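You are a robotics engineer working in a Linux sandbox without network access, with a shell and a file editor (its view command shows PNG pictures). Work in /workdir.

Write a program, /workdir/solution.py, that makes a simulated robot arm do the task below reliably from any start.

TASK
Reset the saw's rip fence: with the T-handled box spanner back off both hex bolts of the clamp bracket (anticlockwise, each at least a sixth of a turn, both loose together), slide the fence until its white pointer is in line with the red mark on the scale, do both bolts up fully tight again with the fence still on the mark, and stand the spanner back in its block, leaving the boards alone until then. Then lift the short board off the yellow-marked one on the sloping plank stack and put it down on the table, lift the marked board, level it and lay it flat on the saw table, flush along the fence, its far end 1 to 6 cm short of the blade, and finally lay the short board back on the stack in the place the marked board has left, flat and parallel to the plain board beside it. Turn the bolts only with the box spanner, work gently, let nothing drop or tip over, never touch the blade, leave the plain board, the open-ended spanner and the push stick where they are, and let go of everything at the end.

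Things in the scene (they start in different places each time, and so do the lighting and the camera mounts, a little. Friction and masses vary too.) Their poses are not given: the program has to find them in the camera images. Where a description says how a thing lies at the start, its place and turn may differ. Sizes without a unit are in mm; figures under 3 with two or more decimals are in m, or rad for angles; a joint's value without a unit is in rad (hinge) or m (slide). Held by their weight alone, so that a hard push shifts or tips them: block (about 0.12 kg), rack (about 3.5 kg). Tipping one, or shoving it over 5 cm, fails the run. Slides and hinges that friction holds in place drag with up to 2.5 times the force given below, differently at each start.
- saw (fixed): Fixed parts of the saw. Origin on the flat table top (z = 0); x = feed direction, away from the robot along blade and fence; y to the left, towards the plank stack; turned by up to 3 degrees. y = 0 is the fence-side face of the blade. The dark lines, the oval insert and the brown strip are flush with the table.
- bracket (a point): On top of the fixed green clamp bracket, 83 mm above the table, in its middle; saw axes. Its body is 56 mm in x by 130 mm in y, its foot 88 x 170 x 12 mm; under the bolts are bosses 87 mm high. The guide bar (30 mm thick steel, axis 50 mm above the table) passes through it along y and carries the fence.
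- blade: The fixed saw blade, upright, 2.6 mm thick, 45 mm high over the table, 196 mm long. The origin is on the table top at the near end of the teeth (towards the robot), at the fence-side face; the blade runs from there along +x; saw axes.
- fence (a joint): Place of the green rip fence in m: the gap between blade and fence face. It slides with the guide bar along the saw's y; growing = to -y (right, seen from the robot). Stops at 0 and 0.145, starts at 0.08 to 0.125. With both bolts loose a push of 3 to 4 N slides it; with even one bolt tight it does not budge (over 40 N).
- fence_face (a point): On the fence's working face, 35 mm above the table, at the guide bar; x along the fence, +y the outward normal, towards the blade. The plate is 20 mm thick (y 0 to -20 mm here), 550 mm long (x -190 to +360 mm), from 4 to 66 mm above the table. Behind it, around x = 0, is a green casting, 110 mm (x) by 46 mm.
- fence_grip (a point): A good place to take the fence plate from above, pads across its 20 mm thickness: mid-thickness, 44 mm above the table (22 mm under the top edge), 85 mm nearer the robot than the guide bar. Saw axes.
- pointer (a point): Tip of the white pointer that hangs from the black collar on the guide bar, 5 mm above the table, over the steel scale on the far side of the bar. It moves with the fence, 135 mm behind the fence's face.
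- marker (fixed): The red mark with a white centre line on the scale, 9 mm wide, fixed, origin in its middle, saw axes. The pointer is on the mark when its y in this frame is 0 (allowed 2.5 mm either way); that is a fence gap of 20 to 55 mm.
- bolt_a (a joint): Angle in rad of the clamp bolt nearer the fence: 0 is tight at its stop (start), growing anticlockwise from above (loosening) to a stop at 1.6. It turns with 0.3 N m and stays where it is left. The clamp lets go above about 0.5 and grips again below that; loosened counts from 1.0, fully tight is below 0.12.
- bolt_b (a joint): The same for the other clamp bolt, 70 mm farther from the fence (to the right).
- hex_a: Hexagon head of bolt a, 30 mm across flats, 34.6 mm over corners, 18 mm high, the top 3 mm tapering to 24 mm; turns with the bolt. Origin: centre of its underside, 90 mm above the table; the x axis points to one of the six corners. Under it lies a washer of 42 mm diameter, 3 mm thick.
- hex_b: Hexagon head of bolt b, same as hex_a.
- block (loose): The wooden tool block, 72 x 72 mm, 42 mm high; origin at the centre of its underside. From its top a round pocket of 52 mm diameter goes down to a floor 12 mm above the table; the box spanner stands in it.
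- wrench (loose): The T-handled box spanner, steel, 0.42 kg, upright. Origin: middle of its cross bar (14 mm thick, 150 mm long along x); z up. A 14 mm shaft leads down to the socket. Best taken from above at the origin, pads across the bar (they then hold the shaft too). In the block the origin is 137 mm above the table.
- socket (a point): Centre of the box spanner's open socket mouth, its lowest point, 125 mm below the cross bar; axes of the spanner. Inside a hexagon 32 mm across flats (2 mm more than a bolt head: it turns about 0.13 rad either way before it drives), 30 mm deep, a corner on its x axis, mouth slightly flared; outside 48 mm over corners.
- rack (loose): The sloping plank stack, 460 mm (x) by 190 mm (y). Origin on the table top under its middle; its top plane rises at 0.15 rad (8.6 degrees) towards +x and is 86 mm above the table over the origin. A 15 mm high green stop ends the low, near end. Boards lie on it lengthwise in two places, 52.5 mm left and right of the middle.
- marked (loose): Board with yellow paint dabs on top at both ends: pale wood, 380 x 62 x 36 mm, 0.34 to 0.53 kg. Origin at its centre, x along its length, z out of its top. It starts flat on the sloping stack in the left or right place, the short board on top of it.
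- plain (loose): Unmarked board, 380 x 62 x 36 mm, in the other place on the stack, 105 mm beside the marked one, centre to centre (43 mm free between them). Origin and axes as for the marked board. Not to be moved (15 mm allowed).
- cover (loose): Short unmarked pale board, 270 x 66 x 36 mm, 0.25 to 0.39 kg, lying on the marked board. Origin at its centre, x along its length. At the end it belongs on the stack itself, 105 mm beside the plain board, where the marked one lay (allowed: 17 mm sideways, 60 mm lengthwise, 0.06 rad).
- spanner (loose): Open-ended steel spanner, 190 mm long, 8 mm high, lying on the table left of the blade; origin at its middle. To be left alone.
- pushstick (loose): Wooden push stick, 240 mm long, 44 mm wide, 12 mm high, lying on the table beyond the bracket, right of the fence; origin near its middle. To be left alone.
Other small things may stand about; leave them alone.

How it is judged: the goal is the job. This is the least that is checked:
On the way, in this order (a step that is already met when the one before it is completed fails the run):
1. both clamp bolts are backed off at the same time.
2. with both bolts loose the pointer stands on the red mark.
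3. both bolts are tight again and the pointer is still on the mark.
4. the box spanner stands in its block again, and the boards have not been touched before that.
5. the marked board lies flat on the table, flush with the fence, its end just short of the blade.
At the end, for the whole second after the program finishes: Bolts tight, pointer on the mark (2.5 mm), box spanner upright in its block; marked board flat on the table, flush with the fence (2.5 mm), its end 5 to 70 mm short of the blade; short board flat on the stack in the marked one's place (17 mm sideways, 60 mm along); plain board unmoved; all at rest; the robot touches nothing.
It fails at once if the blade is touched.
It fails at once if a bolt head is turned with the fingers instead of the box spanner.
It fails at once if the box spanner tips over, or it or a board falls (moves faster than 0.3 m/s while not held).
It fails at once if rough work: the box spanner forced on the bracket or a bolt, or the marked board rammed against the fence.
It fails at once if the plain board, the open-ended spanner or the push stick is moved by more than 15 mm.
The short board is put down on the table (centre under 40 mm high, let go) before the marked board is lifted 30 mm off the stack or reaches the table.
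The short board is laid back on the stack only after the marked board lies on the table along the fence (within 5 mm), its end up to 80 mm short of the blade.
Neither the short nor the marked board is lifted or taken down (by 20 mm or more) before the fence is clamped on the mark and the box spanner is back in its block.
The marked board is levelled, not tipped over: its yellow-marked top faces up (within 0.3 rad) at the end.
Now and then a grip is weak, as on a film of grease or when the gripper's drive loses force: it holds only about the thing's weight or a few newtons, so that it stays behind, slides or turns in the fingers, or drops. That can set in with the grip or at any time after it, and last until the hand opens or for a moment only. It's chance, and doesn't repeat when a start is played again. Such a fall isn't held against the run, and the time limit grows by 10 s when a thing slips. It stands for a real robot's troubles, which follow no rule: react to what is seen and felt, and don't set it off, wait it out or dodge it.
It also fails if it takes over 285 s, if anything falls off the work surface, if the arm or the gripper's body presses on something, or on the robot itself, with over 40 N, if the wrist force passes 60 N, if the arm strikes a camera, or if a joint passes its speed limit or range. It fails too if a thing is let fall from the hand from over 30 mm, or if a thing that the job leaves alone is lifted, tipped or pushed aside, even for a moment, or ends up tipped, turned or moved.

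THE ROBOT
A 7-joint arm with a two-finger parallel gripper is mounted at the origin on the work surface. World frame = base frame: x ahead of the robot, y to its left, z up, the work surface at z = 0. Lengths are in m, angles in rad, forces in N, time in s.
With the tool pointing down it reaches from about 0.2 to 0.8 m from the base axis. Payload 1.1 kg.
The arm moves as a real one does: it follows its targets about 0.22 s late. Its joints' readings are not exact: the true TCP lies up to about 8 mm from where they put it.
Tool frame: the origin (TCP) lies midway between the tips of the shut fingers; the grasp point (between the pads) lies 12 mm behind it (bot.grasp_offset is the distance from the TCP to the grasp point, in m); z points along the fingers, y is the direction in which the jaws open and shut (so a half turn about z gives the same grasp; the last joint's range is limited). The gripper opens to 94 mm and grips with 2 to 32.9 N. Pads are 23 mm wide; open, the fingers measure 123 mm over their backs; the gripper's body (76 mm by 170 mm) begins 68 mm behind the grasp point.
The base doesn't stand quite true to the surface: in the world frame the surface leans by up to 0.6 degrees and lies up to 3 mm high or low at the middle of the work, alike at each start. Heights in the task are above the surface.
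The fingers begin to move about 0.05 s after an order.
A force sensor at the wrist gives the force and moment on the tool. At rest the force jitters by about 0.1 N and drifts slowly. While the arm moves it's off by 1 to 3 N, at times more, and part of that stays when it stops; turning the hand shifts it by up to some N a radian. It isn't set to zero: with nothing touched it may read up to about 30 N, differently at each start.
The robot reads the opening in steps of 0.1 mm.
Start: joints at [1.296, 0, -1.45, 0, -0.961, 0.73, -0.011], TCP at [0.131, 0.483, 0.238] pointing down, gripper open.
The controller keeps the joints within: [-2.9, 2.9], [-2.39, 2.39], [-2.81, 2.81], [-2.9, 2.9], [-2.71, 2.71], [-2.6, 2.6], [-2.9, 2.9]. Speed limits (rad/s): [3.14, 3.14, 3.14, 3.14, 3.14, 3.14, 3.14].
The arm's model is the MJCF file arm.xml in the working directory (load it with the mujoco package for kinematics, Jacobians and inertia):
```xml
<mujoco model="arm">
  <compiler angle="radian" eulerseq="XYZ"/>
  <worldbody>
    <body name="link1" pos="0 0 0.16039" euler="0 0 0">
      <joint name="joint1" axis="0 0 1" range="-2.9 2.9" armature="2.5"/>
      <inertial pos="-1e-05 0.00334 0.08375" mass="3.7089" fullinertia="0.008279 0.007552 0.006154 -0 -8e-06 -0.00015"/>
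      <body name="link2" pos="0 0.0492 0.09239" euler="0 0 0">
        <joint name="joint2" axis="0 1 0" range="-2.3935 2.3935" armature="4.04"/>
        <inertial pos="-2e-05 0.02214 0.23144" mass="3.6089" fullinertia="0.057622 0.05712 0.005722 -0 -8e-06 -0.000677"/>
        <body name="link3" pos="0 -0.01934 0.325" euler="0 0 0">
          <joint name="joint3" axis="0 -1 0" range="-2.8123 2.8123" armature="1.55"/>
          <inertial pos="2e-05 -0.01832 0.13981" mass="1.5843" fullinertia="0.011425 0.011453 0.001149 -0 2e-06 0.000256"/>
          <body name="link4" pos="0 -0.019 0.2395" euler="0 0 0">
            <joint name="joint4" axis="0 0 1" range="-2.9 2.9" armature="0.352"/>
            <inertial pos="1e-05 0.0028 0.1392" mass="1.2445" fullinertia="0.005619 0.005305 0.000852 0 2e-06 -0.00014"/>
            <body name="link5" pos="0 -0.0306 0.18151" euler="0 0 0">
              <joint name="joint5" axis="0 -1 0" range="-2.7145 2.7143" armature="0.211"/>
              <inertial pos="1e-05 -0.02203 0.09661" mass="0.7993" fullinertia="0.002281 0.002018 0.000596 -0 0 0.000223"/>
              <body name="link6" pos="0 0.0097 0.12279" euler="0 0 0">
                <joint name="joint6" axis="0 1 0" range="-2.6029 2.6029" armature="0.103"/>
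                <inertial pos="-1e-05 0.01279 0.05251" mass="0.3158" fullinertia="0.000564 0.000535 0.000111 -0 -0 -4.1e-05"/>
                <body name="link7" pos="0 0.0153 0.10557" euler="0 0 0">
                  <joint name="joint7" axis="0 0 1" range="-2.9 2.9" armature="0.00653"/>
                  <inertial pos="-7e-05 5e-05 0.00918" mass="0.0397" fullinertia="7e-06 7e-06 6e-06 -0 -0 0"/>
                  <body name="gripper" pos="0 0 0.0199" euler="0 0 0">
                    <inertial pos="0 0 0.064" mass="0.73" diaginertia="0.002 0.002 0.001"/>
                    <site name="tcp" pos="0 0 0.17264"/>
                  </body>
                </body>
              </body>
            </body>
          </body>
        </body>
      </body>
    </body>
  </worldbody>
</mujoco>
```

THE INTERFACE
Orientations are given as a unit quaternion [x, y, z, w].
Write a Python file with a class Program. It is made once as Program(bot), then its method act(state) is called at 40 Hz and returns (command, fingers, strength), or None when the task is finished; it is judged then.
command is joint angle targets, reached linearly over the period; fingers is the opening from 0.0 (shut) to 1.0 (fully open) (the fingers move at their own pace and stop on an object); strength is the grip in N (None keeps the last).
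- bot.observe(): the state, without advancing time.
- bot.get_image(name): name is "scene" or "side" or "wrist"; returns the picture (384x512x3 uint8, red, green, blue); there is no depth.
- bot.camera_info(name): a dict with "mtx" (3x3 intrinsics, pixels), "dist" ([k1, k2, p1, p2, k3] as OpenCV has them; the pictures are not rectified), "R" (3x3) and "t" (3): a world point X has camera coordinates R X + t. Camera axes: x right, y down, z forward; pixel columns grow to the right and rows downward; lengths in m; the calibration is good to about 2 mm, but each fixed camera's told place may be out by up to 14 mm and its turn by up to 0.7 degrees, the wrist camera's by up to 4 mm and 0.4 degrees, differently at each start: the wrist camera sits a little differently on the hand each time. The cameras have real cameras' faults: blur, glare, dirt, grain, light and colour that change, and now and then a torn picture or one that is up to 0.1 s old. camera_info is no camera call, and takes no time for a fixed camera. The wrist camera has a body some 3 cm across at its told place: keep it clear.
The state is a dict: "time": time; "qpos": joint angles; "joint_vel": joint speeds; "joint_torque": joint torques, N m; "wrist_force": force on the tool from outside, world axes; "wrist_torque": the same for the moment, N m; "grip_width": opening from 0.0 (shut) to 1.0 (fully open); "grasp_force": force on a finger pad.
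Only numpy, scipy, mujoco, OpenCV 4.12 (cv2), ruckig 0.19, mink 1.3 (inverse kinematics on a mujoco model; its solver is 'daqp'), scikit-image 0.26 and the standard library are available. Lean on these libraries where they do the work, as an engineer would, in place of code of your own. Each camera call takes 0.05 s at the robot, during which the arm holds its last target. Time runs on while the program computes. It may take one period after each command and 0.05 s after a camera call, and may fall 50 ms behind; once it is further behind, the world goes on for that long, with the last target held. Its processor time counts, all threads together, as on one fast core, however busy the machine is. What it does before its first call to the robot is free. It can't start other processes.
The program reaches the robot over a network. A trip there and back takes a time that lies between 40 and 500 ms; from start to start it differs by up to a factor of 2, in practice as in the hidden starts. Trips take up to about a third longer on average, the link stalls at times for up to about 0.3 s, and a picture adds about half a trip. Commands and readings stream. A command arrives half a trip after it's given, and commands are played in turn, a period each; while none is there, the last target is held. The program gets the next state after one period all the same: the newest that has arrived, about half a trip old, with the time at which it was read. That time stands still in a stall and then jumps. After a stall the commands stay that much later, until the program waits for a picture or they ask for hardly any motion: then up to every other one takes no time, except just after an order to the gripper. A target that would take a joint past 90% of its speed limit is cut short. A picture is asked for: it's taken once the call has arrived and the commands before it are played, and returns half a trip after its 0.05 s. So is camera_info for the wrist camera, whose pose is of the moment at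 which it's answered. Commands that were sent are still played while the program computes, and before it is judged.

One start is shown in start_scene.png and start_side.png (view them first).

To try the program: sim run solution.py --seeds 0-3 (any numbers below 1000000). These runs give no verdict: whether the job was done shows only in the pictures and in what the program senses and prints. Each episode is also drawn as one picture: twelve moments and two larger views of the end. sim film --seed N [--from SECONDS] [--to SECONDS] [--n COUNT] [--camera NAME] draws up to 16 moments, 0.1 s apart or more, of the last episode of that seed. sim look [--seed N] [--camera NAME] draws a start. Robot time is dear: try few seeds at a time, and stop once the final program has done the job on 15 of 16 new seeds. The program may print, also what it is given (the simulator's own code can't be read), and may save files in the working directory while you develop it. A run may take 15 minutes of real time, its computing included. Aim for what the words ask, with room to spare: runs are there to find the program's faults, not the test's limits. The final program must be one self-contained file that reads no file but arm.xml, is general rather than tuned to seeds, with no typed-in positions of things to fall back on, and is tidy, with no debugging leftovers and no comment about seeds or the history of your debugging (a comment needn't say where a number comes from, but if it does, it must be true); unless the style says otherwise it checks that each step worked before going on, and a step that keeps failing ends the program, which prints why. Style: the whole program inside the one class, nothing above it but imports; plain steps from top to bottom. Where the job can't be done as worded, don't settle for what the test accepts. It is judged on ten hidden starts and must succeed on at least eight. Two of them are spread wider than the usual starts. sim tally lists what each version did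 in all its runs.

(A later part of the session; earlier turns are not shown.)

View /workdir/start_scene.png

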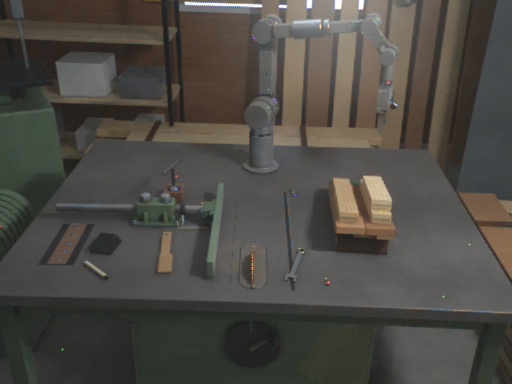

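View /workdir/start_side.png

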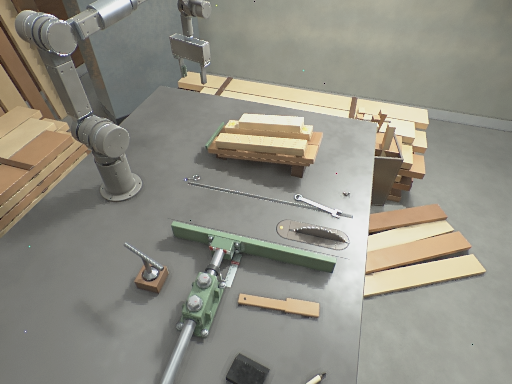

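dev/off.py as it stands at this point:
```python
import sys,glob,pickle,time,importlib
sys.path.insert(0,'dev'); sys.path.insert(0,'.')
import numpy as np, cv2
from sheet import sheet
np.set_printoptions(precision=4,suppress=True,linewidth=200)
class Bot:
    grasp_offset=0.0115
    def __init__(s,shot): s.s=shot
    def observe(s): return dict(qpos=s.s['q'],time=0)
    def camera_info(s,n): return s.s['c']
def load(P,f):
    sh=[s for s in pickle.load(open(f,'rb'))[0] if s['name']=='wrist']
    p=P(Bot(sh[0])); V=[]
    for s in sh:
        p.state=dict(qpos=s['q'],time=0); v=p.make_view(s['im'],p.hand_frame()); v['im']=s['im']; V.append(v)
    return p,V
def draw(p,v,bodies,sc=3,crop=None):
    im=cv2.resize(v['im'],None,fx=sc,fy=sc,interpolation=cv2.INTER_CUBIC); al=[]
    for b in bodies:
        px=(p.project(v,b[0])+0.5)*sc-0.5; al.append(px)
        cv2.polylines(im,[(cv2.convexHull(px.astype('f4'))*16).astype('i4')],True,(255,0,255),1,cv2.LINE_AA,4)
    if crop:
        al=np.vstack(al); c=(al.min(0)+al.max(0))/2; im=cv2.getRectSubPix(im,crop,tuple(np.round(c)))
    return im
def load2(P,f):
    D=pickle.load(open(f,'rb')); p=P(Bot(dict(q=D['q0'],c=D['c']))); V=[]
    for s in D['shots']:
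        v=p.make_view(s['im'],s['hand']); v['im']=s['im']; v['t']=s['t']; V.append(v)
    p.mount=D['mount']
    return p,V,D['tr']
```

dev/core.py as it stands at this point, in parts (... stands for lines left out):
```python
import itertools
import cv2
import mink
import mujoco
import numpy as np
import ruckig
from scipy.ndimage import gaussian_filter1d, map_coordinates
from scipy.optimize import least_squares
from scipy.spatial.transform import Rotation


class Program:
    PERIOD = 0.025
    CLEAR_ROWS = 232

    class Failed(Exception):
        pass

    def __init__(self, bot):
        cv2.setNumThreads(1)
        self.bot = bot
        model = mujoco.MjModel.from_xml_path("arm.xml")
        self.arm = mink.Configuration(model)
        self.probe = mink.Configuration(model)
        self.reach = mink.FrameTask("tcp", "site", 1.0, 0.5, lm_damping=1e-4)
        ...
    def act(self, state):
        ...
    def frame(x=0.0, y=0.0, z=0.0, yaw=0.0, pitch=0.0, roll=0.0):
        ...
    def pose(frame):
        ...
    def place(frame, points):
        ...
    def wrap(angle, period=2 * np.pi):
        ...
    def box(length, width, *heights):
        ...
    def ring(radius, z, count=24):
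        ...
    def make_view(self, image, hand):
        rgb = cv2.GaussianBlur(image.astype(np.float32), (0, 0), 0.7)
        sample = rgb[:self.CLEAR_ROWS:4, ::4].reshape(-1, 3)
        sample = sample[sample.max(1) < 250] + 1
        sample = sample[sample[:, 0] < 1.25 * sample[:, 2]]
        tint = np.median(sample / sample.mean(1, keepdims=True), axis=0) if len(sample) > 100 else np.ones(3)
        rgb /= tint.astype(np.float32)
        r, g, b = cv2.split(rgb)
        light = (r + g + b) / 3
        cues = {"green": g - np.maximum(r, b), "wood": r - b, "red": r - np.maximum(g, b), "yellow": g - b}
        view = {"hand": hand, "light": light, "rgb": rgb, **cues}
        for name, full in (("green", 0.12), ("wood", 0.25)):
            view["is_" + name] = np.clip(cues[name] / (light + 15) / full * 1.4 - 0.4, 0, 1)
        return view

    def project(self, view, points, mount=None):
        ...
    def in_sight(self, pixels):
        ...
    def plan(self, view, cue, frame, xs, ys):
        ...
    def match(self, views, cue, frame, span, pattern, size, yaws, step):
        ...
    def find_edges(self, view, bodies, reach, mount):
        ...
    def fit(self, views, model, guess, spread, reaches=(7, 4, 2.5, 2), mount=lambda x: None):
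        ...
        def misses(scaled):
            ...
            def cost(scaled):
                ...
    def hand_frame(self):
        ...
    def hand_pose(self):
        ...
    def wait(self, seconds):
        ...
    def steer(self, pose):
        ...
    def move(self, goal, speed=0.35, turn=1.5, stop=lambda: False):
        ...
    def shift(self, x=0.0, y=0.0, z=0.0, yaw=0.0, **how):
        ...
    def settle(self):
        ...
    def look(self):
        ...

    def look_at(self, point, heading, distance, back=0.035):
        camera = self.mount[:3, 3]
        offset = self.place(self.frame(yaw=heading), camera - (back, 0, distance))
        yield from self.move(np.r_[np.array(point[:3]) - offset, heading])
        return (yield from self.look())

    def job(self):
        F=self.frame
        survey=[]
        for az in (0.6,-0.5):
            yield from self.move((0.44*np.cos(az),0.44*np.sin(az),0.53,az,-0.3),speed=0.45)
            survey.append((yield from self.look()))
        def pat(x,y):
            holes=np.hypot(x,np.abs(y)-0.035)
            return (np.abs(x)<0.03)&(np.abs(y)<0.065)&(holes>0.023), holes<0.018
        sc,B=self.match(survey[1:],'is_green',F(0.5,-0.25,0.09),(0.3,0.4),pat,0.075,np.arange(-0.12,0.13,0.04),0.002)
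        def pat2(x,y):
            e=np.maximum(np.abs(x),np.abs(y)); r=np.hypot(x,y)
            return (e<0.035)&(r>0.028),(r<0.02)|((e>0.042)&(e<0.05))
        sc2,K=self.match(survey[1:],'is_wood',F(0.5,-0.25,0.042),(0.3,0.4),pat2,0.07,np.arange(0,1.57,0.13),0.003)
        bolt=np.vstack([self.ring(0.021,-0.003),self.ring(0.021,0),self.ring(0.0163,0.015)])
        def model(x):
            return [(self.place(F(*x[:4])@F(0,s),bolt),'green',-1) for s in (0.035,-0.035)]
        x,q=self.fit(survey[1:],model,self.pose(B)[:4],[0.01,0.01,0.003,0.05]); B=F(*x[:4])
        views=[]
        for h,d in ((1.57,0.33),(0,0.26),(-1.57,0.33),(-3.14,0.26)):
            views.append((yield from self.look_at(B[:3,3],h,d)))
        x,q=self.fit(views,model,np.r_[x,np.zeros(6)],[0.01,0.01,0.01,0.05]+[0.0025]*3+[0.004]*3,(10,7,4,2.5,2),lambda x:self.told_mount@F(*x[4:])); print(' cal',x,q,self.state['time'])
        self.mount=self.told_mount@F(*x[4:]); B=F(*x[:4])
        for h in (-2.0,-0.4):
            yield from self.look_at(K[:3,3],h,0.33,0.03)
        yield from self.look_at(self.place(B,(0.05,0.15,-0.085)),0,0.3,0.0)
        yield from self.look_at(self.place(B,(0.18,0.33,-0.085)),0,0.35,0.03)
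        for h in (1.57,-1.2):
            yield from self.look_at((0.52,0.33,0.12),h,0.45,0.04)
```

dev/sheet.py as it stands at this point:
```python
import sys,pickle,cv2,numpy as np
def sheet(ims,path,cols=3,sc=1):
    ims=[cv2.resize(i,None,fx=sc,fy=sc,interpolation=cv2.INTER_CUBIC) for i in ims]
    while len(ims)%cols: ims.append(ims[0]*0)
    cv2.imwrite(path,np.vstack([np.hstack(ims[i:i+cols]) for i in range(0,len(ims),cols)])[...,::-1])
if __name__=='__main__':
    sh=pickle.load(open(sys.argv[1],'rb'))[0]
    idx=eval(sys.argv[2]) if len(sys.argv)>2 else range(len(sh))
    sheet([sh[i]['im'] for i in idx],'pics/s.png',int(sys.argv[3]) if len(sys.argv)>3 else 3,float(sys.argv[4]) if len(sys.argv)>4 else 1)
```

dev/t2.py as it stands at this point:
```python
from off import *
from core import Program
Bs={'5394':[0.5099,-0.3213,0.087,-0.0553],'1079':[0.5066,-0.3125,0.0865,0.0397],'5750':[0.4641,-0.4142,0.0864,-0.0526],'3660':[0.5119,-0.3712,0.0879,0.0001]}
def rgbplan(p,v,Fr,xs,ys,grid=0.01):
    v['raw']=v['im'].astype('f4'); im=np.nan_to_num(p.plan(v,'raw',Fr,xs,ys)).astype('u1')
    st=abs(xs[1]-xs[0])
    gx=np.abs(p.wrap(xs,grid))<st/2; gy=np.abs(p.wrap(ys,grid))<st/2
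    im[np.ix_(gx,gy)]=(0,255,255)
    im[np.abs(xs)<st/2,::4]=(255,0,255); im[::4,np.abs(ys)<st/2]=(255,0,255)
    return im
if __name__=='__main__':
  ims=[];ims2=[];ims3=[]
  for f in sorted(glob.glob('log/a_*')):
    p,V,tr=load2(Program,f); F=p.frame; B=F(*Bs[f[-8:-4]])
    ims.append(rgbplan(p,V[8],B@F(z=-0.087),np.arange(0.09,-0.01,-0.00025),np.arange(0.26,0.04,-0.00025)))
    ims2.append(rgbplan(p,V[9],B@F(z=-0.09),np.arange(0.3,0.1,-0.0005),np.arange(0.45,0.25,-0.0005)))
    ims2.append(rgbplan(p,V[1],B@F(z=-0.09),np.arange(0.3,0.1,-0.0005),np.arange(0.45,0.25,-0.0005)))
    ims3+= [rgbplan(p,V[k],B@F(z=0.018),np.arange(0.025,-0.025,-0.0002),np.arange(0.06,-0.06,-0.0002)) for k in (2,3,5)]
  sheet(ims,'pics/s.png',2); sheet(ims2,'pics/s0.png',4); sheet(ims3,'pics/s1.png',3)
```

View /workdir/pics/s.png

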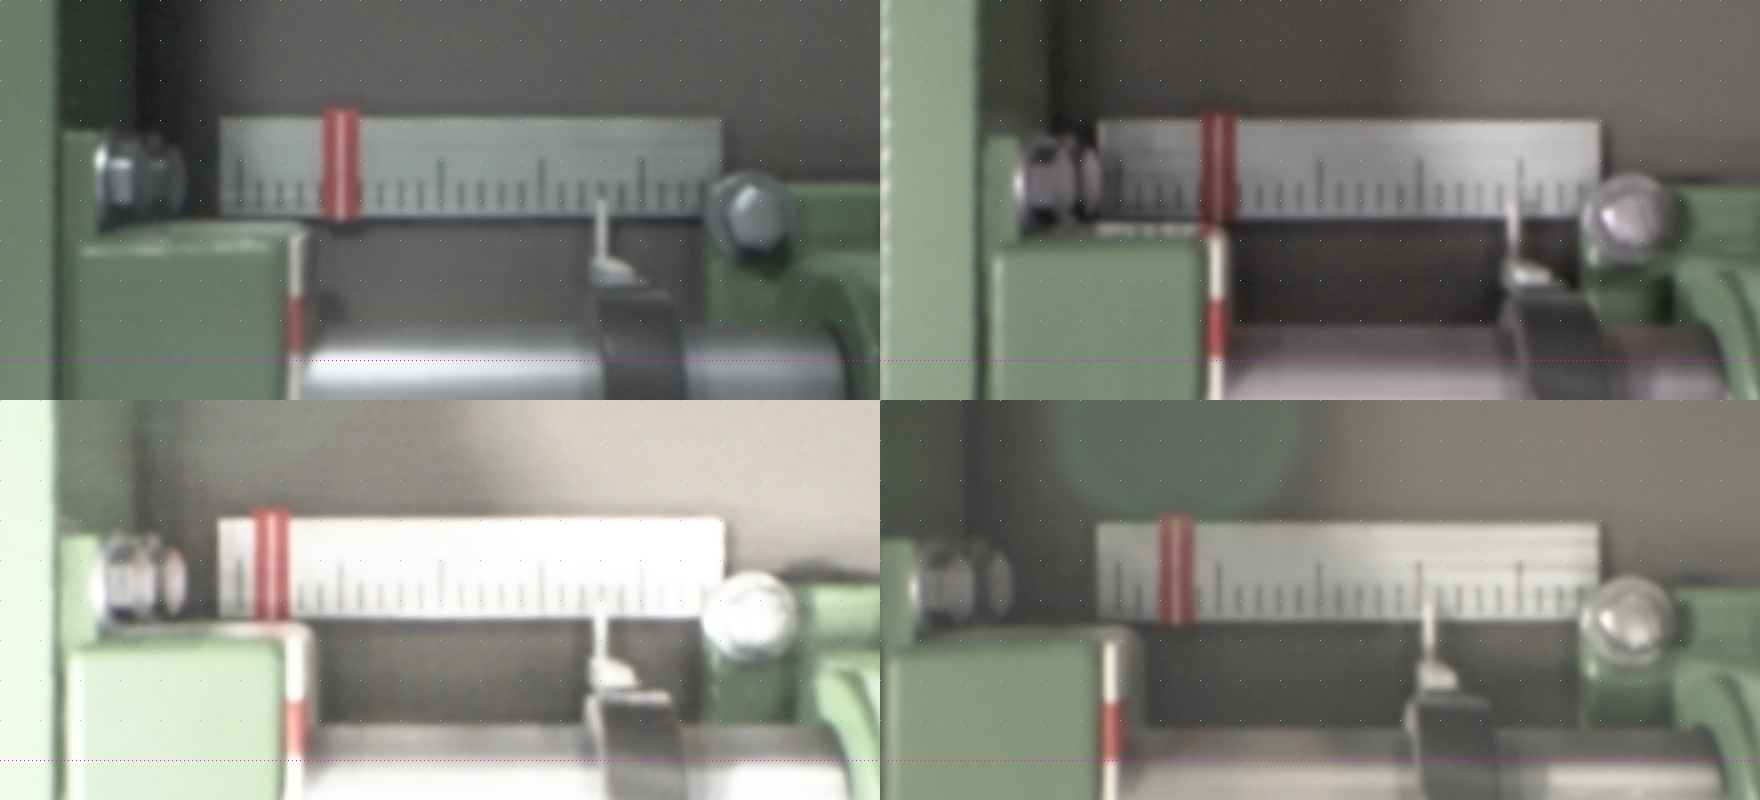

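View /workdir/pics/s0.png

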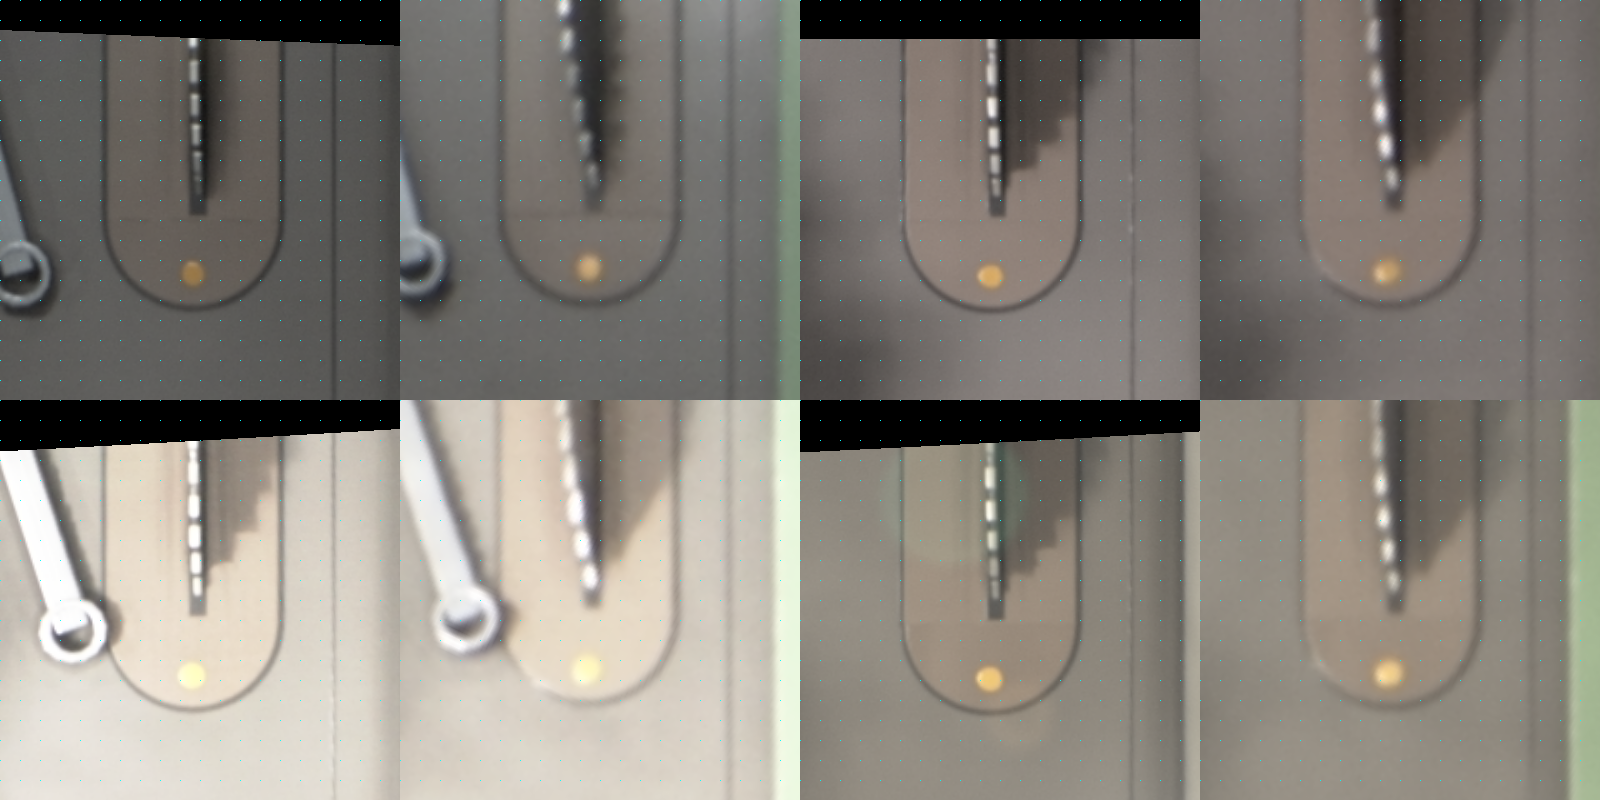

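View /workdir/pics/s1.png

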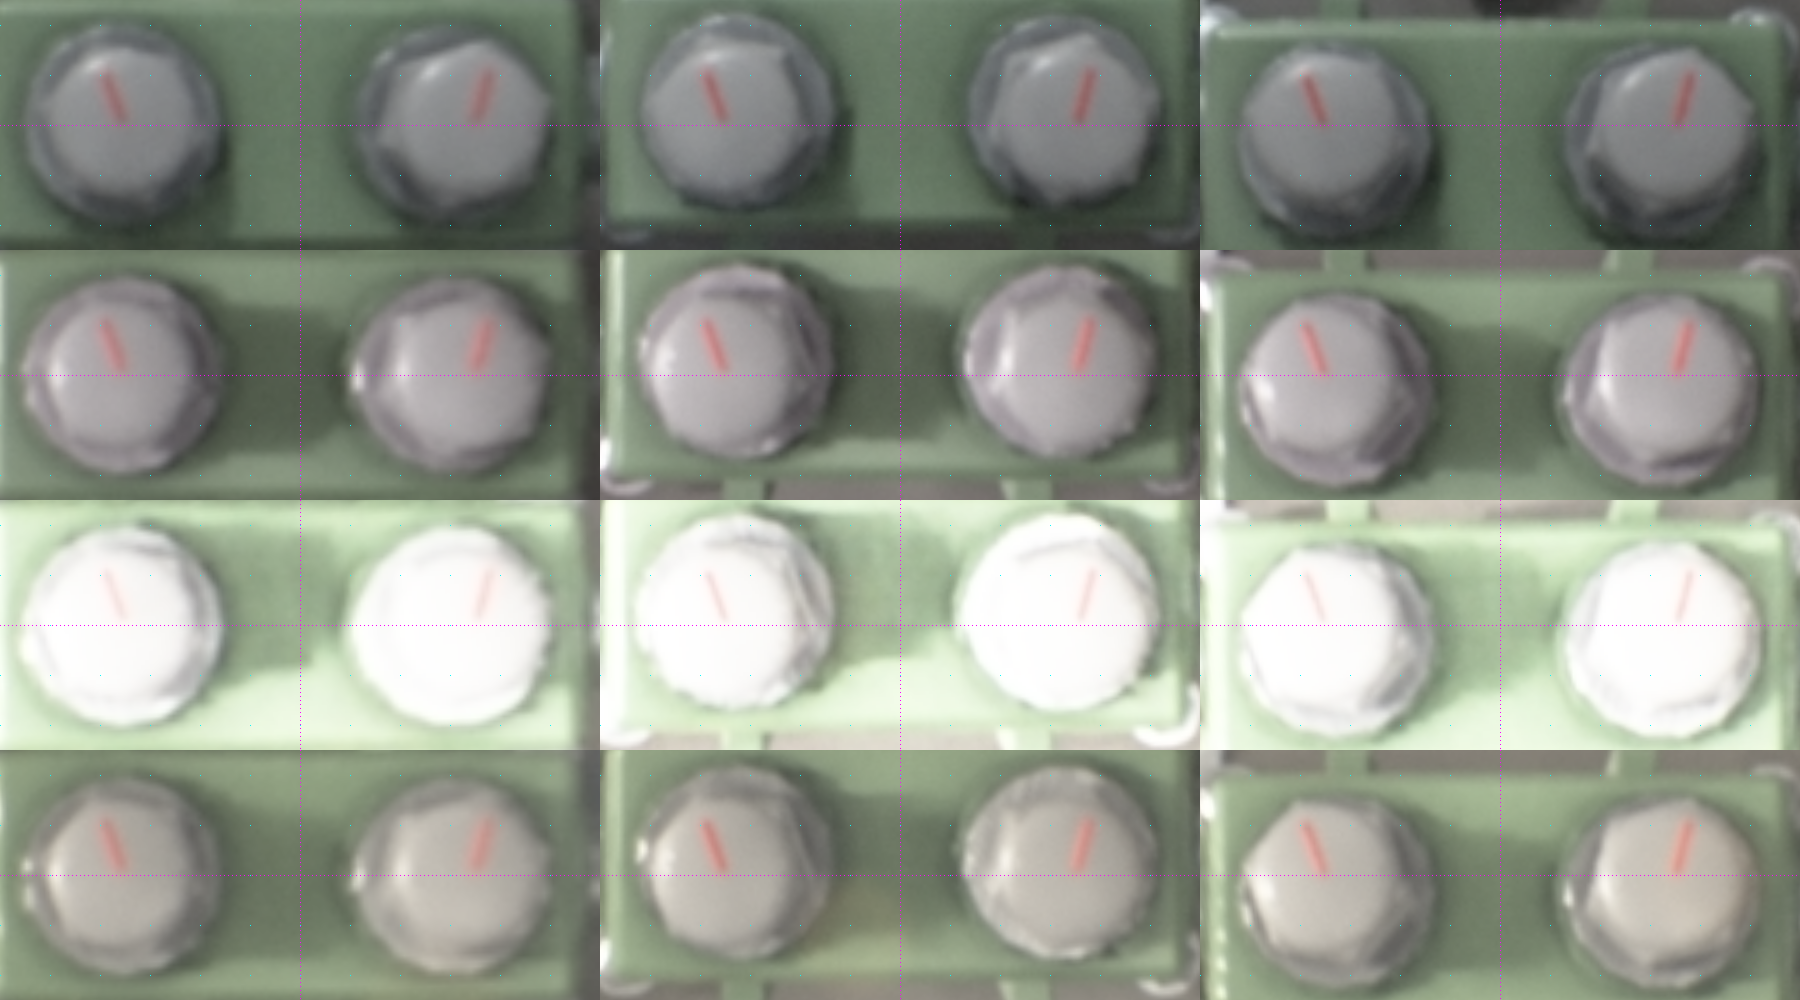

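```bash
cd /workdir; python - <<'E'
s=open('dev/core.py').read()
s=s[:s.index("    def job(self):")]
s=s.replace('''(("green", 0.12), ("wood", 0.25)):''','''(("green", 0.12), ("wood", 0.25), ("red", 0.4), ("yellow", 0.8)):''')
s+='''
    # ---------------------------------------------------------------- finding things

    def bolt_outlines(self, x):
        bolt = np.vstack([self.ring(0.021, 0.087), self.ring(0.021, 0.090), self.ring(0.0163, 0.105)])
        return [(self.place(self.frame(*x[:4]) @ self.frame(y=y), bolt), "green", -1) for y in self.BOLT_Y]

    def bolt_angle(self, views, bolt):
        """Direction, in saw axes, of the red tick that points to a corner of the bolt's head."""
        def tick(x, y):
            band = (x > 0.001) & (x < 0.011)
            return band * np.exp(-(y / 0.0012) ** 2), band & (np.abs(np.abs(y) - 0.004) < 0.001)

        top = self.saw @ self.frame(0, self.BOLT_Y[bolt], 0.108)
        score, found = self.match(views, "red", top, (0.001, 0.001), tick, 0.013, np.arange(-3.14, 3.14, 0.02), 0.0004)
        return score, self.pose(np.linalg.inv(self.saw) @ found)[3]

    def read_scale(self, view, expected):
        def stripe(width, length):
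            return lambda x, y: ((np.abs(x) < length / 2) & (np.abs(y) < width / 2),
                                 (np.abs(x) < length / 2) & (np.abs(np.abs(y) - width / 2 - 0.0025) < 0.0012))

        to_saw = np.linalg.inv(self.saw)
        red, mark = self.match([view], "is_red", self.saw @ self.frame(0.050, 0.175, 0.002), (0.001, 0.04),
                               stripe(0.009, 0.018), 0.010, [0], 0.00025)
        white, pointer = self.match([view], "light", self.saw @ self.frame(0.030, expected, 0.006), (0.0005, 0.009),
                                    stripe(0.002, 0.006), 0.006, [0], 0.00025)
        return red, white, (to_saw @ mark)[1, 3], (to_saw @ pointer)[1, 3]

    def wrench_outlines(self, x):
        end = self.ring(0.007, 0.075, 12)[:, ::-1]
        bar = np.vstack([end, end * (-1, 1, 1)])
        return [(self.place(self.frame(*x[:4]), bar), "rgb", 0)]

    def find_bar(self, views, centre):
        along, across = np.linspace(-0.07, 0.07, 36), np.arange(-0.013, 0.0131, 0.0005)
        best = (-np.inf, None)
        for yaw in np.arange(0, np.pi, 0.025):
            frame = self.frame(*centre, yaw)
            plans = np.array([self.plan(view, "light", frame, along, across) for view in views])
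            edges = np.sqrt(np.abs(np.nan_to_num(np.gradient(plans, axis=2)))).mean((0, 1))
            both = edges[:-28] + edges[28:]
            if both.max() > best[0]:
                best = (both.max(), frame @ self.frame(y=across[both.argmax() + 14]))
        return self.fit(views, self.wrench_outlines, self.pose(best[1])[:4], (0.002, 0.002, 0.001, 0.02), (4, 2.5, 2))

    def stack_outlines(self, x, side, with_cover=True):
        deck = self.frame(*x[:4], -self.SLOPE)
        marked = deck @ self.frame(x[4], side * 0.0525 + x[5], 0.018, x[6])
        plain = deck @ self.frame(x[7], -side * 0.0525 + x[8], 0.018, x[9])
        cover = marked @ self.frame(x[10], x[11], 0.036, x[12])
        bodies = []
        for frame, size in ((cover, self.COVER), (marked, self.MARKED), (plain, self.MARKED))[0 if with_cover else 1:]:
            bodies += [(self.place(frame, self.box(*size, 0.018)), "rgb", 0),
                       (self.place(frame, self.box(*size, 0.018, -0.018)), None, 0)]
        return bodies + [(self.place(deck, self.box(0.46, 0.19, 0.0)), "wood", 1)]
'''
s=s.replace("    CLEAR_ROWS = 232\n","    CLEAR_ROWS = 232\n    BOLT_Y = (0.035, -0.035)\n    SLOPE = 0.15\n    COVER = (0.270, 0.066)\n    MARKED = (0.380, 0.062)\n")
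s+="\n    def job(self):\n        yield\n"
open('dev/core2.py','w').write(s)
E
cat > dev/t3.py <<'E'
from off import *
from core2 import Program
from t2 import Bs
ims=[];ims2=[];ims3=[]
for f in sorted(glob.glob('log/a_*')):
    p,V,tr=load2(Program,f); F=p.frame; p.saw=F(*Bs[f[-8:-4]])@F(z=-0.09); inv=np.linalg.inv(p.saw); z0=p.saw[2,3]
    print(f); t=time.time()
    print(' ticks',np.array([p.bolt_angle(V[2:6],b) for b in (0,1)]).ravel(),np.array([p.bolt_angle([v],0)[1] for v in V[2:6]]),time.time()-t)
    sc,Fe=p.match(V[1:2],'is_green',p.saw@F(0.16,0.24,0.066),(0.003,0.07),lambda x,y:((np.abs(x)<0.09)&(np.abs(y)<0.01),(np.abs(x)<0.09)&(y>0.012)&(y<0.025)),0.09,[0],0.001)
    fy=(inv@Fe)[1,3]+0.01-0.135
    print(' fence',sc,fy,np.array(p.read_scale(V[8],fy)),np.array(p.read_scale(V[3],fy)),np.array(p.read_scale(V[5],fy)))
    def pat2(x,y):
        e=np.maximum(np.abs(x),np.abs(y)); r=np.hypot(x,y)
        return (e<0.035)&(r>0.028),(r<0.02)|((e>0.042)&(e<0.05))
    sc2,K=p.match(V[1:2],'is_wood',F(0.5,-0.25,0.042+z0),(0.3,0.4),pat2,0.07,np.arange(0,1.57,0.13),0.003)
    t=time.time()
    w,q=p.find_bar(V[6:8],np.r_[K[:2,3],z0+0.137]); print(' bar',w,q,time.time()-t)
    for cue,hs in (('wood',(0.042,)),('is_wood',(0.042,0))):
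        sg=1
        if cue=='is_wood':
            for v in V: v['iw']=v['is_wood']*40
            cue='iw'
        model=lambda x:[(p.wrench_outlines(w)[0][0],None,0),(p.place(F(*x[:4]),p.box(0.072,0.072,*hs)),cue,1)]
        k,q=p.fit(V[6:8],model,np.r_[K[:2,3],z0,p.pose(K)[3]],[0.004,0.004,0.001,0.1]); print(' block',k,q, (np.linalg.inv(F(*w))@F(*k))[:2,3]*1e3)
    ims+=[draw(p,v,model(k),3,(760,560)) for v in V[6:8]]
    # stack
    t=time.time()
    stop=lambda x,y:((np.abs(x)<0.005)&(np.abs(y)<0.09),(np.abs(np.abs(x)-0.02)<0.008)&(np.abs(y)<0.09))
    sc,S=p.match(V[:1],'is_green',F(0.4,0.35,0.066),(0.25,0.3),stop,0.1,np.arange(-0.4,0.41,0.04),0.003)
    deck=S@F(0.228,0,0.02,0,-0.15); print(' stop',sc,p.pose(deck))
    dabs=lambda x,y:(np.hypot(np.abs(x)-0.162,y)<0.012,(np.abs(np.abs(x)-0.162)<0.015)&(np.abs(np.abs(y)-0.024)<0.004))
    sc,M=p.match(V[10:12],'is_yellow',deck@F(z=0.036),(0.05,0.09),dabs,0.185,np.arange(-0.1,0.101,0.01),0.002)
    rel=p.pose(np.linalg.inv(deck)@M); side=np.sign(rel[1]); print(' dabs',sc,rel,time.time()-t)
    g=p.pose(M@F(-rel[0],-side*0.0525,-0.036))[:4]
    x,q=p.fit(V[10:12],lambda x:p.stack_outlines(x,side),np.r_[g,rel[0],0,0,rel[0],0,0,0,0,0],[0.01,0.005,0.004,0.03,0.01,0.003,0.01,0.015,0.003,0.01,0.015,0.002,0.01],(12,7,4,2.5,2))
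    print(' stack',x,q,time.time()-t)
    ims2+=[draw(p,v,p.stack_outlines(x,side),2,(900,440)) for v in V[10:12]]
sheet(ims,'pics/s.png',4,0.65); sheet(ims2,'pics/s0.png',2)
E
python dev/t3.py
```

View /workdir/pics/s.png

View /workdir/pics/s0.png

```text
log/a_1079.pkl
 ticks [28.4176  0.36   28.9715 -0.24  ] [0.34 0.36 0.38 0.36] 1.097883939743042
 fence 0.7837902307510376 0.11100000000000018 [ 0.8283 71.6665  0.175   0.1103] [ 0.7928 65.1858  0.1765  0.1113] [ 0.6084 53.5012  0.1758  0.1108]
 bar [ 0.3771 -0.229   0.1337  2.5735] 0.5084175084175084 0.19551515579223633
 block [ 0.375  -0.2326 -0.0038  1.5297] 0.9503105590062112 [-0.0787  4.1753]
 block [ 0.375  -0.233  -0.003   1.5331] 0.8580246913580247 [-0.3801  4.479 ]
 stop 0.6557942032814026 [ 0.554  0.376  0.086 -0.    -0.15   0.   ]
 dabs 0.3122372329235077 [0.005 0.059 0.036 0.04  0.    0.   ] 0.1418004035949707
 stack [ 0.561   0.3818  0.0798  0.0352 -0.      0.0002 -0.0017 -0.     -0.0006 -0.0014  0.0049 -0.0014  0.0007] 0.9329268292682927 0.4574563503265381
log/a_3660.pkl
 ticks [34.1368  0.38   37.4123 -0.26  ] [0.34 0.36 0.38 0.38] 1.2607948780059814
 fence 0.9330679178237915 0.10300000000000012 [ 0.666  71.0912  0.1755  0.1023] [ 0.6936 92.2036  0.1765  0.103 ] [ 0.6513 77.7131  0.1758  0.102 ]
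 bar [ 0.3721 -0.3368  0.1349  2.8057] 0.7601351351351351 0.16345739364624023
 block [ 0.3726 -0.3359 -0.0027 -0.0247] 0.9707602339181286 [-0.1828 -1.0335]
 block [ 0.3726 -0.3362 -0.0022 -0.0258] 0.9473684210526315 [-0.2103 -0.7383]
 stop 0.7749950885772705 [ 0.5293  0.3428  0.086  -0.08   -0.15    0.    ]
 dabs 0.3881572484970093 [ 0.005 -0.061  0.036 -0.     0.    -0.   ] 0.16763520240783691
 stack [ 0.5341  0.3328  0.081  -0.0881 -0.0009 -0.001  -0.0006 -0.0008 -0.0003 -0.0003  0.0009 -0.0018 -0.    ] 0.8728606356968215 0.4637746810913086
log/a_5394.pkl
 ticks [10.5936  0.38   12.8271 -0.26  ] [0.38 0.34 0.34 0.36] 1.2592899799346924
 fence 0.23508475720882416 0.10400000000000015 [  0.6129 104.29     0.1923   0.1103] [ 0.6222 70.0168  0.1938  0.1113] [ 0.6426 66.9776  0.1928  0.1105]
 bar [ 0.3642 -0.2095  0.1337  0.5522] 0.6533333333333333 0.15038132667541504
 block [ 0.3651 -0.2124 -0.0029  0.0597] 0.96875 [-0.817  -2.8731]
 block [ 0.3651 -0.2127 -0.0028  0.0591] 0.7875 [-0.957  -3.2016]
 stop 0.4731665849685669 [ 0.5143  0.3698  0.086  -0.08   -0.15    0.    ]
 dabs 0.09744660556316376 [ 0.009  0.079  0.036 -0.1    0.     0.   ] 0.13240671157836914
 stack [ 0.5199  0.3784  0.084  -0.0842 -0.0007 -0.0011  0.0018 -0.0163  0.0103 -0.071   0.0109 -0.0008  0.0002] 0.6121134020618557 0.527461051940918
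log/a_5750.pkl
 ticks [32.5954  0.38   33.6243 -0.24  ] [0.34 0.38 0.34 0.36] 1.0791387557983398
 fence 0.9064480066299438 0.12300000000000005 [ 0.4408 82.0426  0.186   0.1233] [ 0.4497 34.4714  0.1868  0.1233] [ 0.435  57.9589  0.1863  0.1233]
 bar [ 0.3528 -0.3238  0.1333  0.6005] 0.47333333333333333 0.1444532871246338
 block [ 0.3547 -0.3267 -0.004  -0.0276] 0.9493670886075949 [-0.0882 -3.4421]
 block [ 0.3547 -0.3267 -0.0036 -0.0303] 0.9556962025316456 [-0.0808 -3.4832]
 stop 0.6650886535644531 [ 0.5448  0.3339  0.086  -0.04   -0.15   -0.    ]
 dabs 0.2574685215950012 [ 0.003 -0.065  0.036 -0.     0.     0.   ] 0.12747859954833984
 stack [ 0.5488  0.3203  0.0793 -0.0363 -0.0008 -0.0008  0.0001 -0.0008 -0.0002  0.0006 -0.004   0.0014  0.0008] 0.9217391304347826 0.3821260929107666
```

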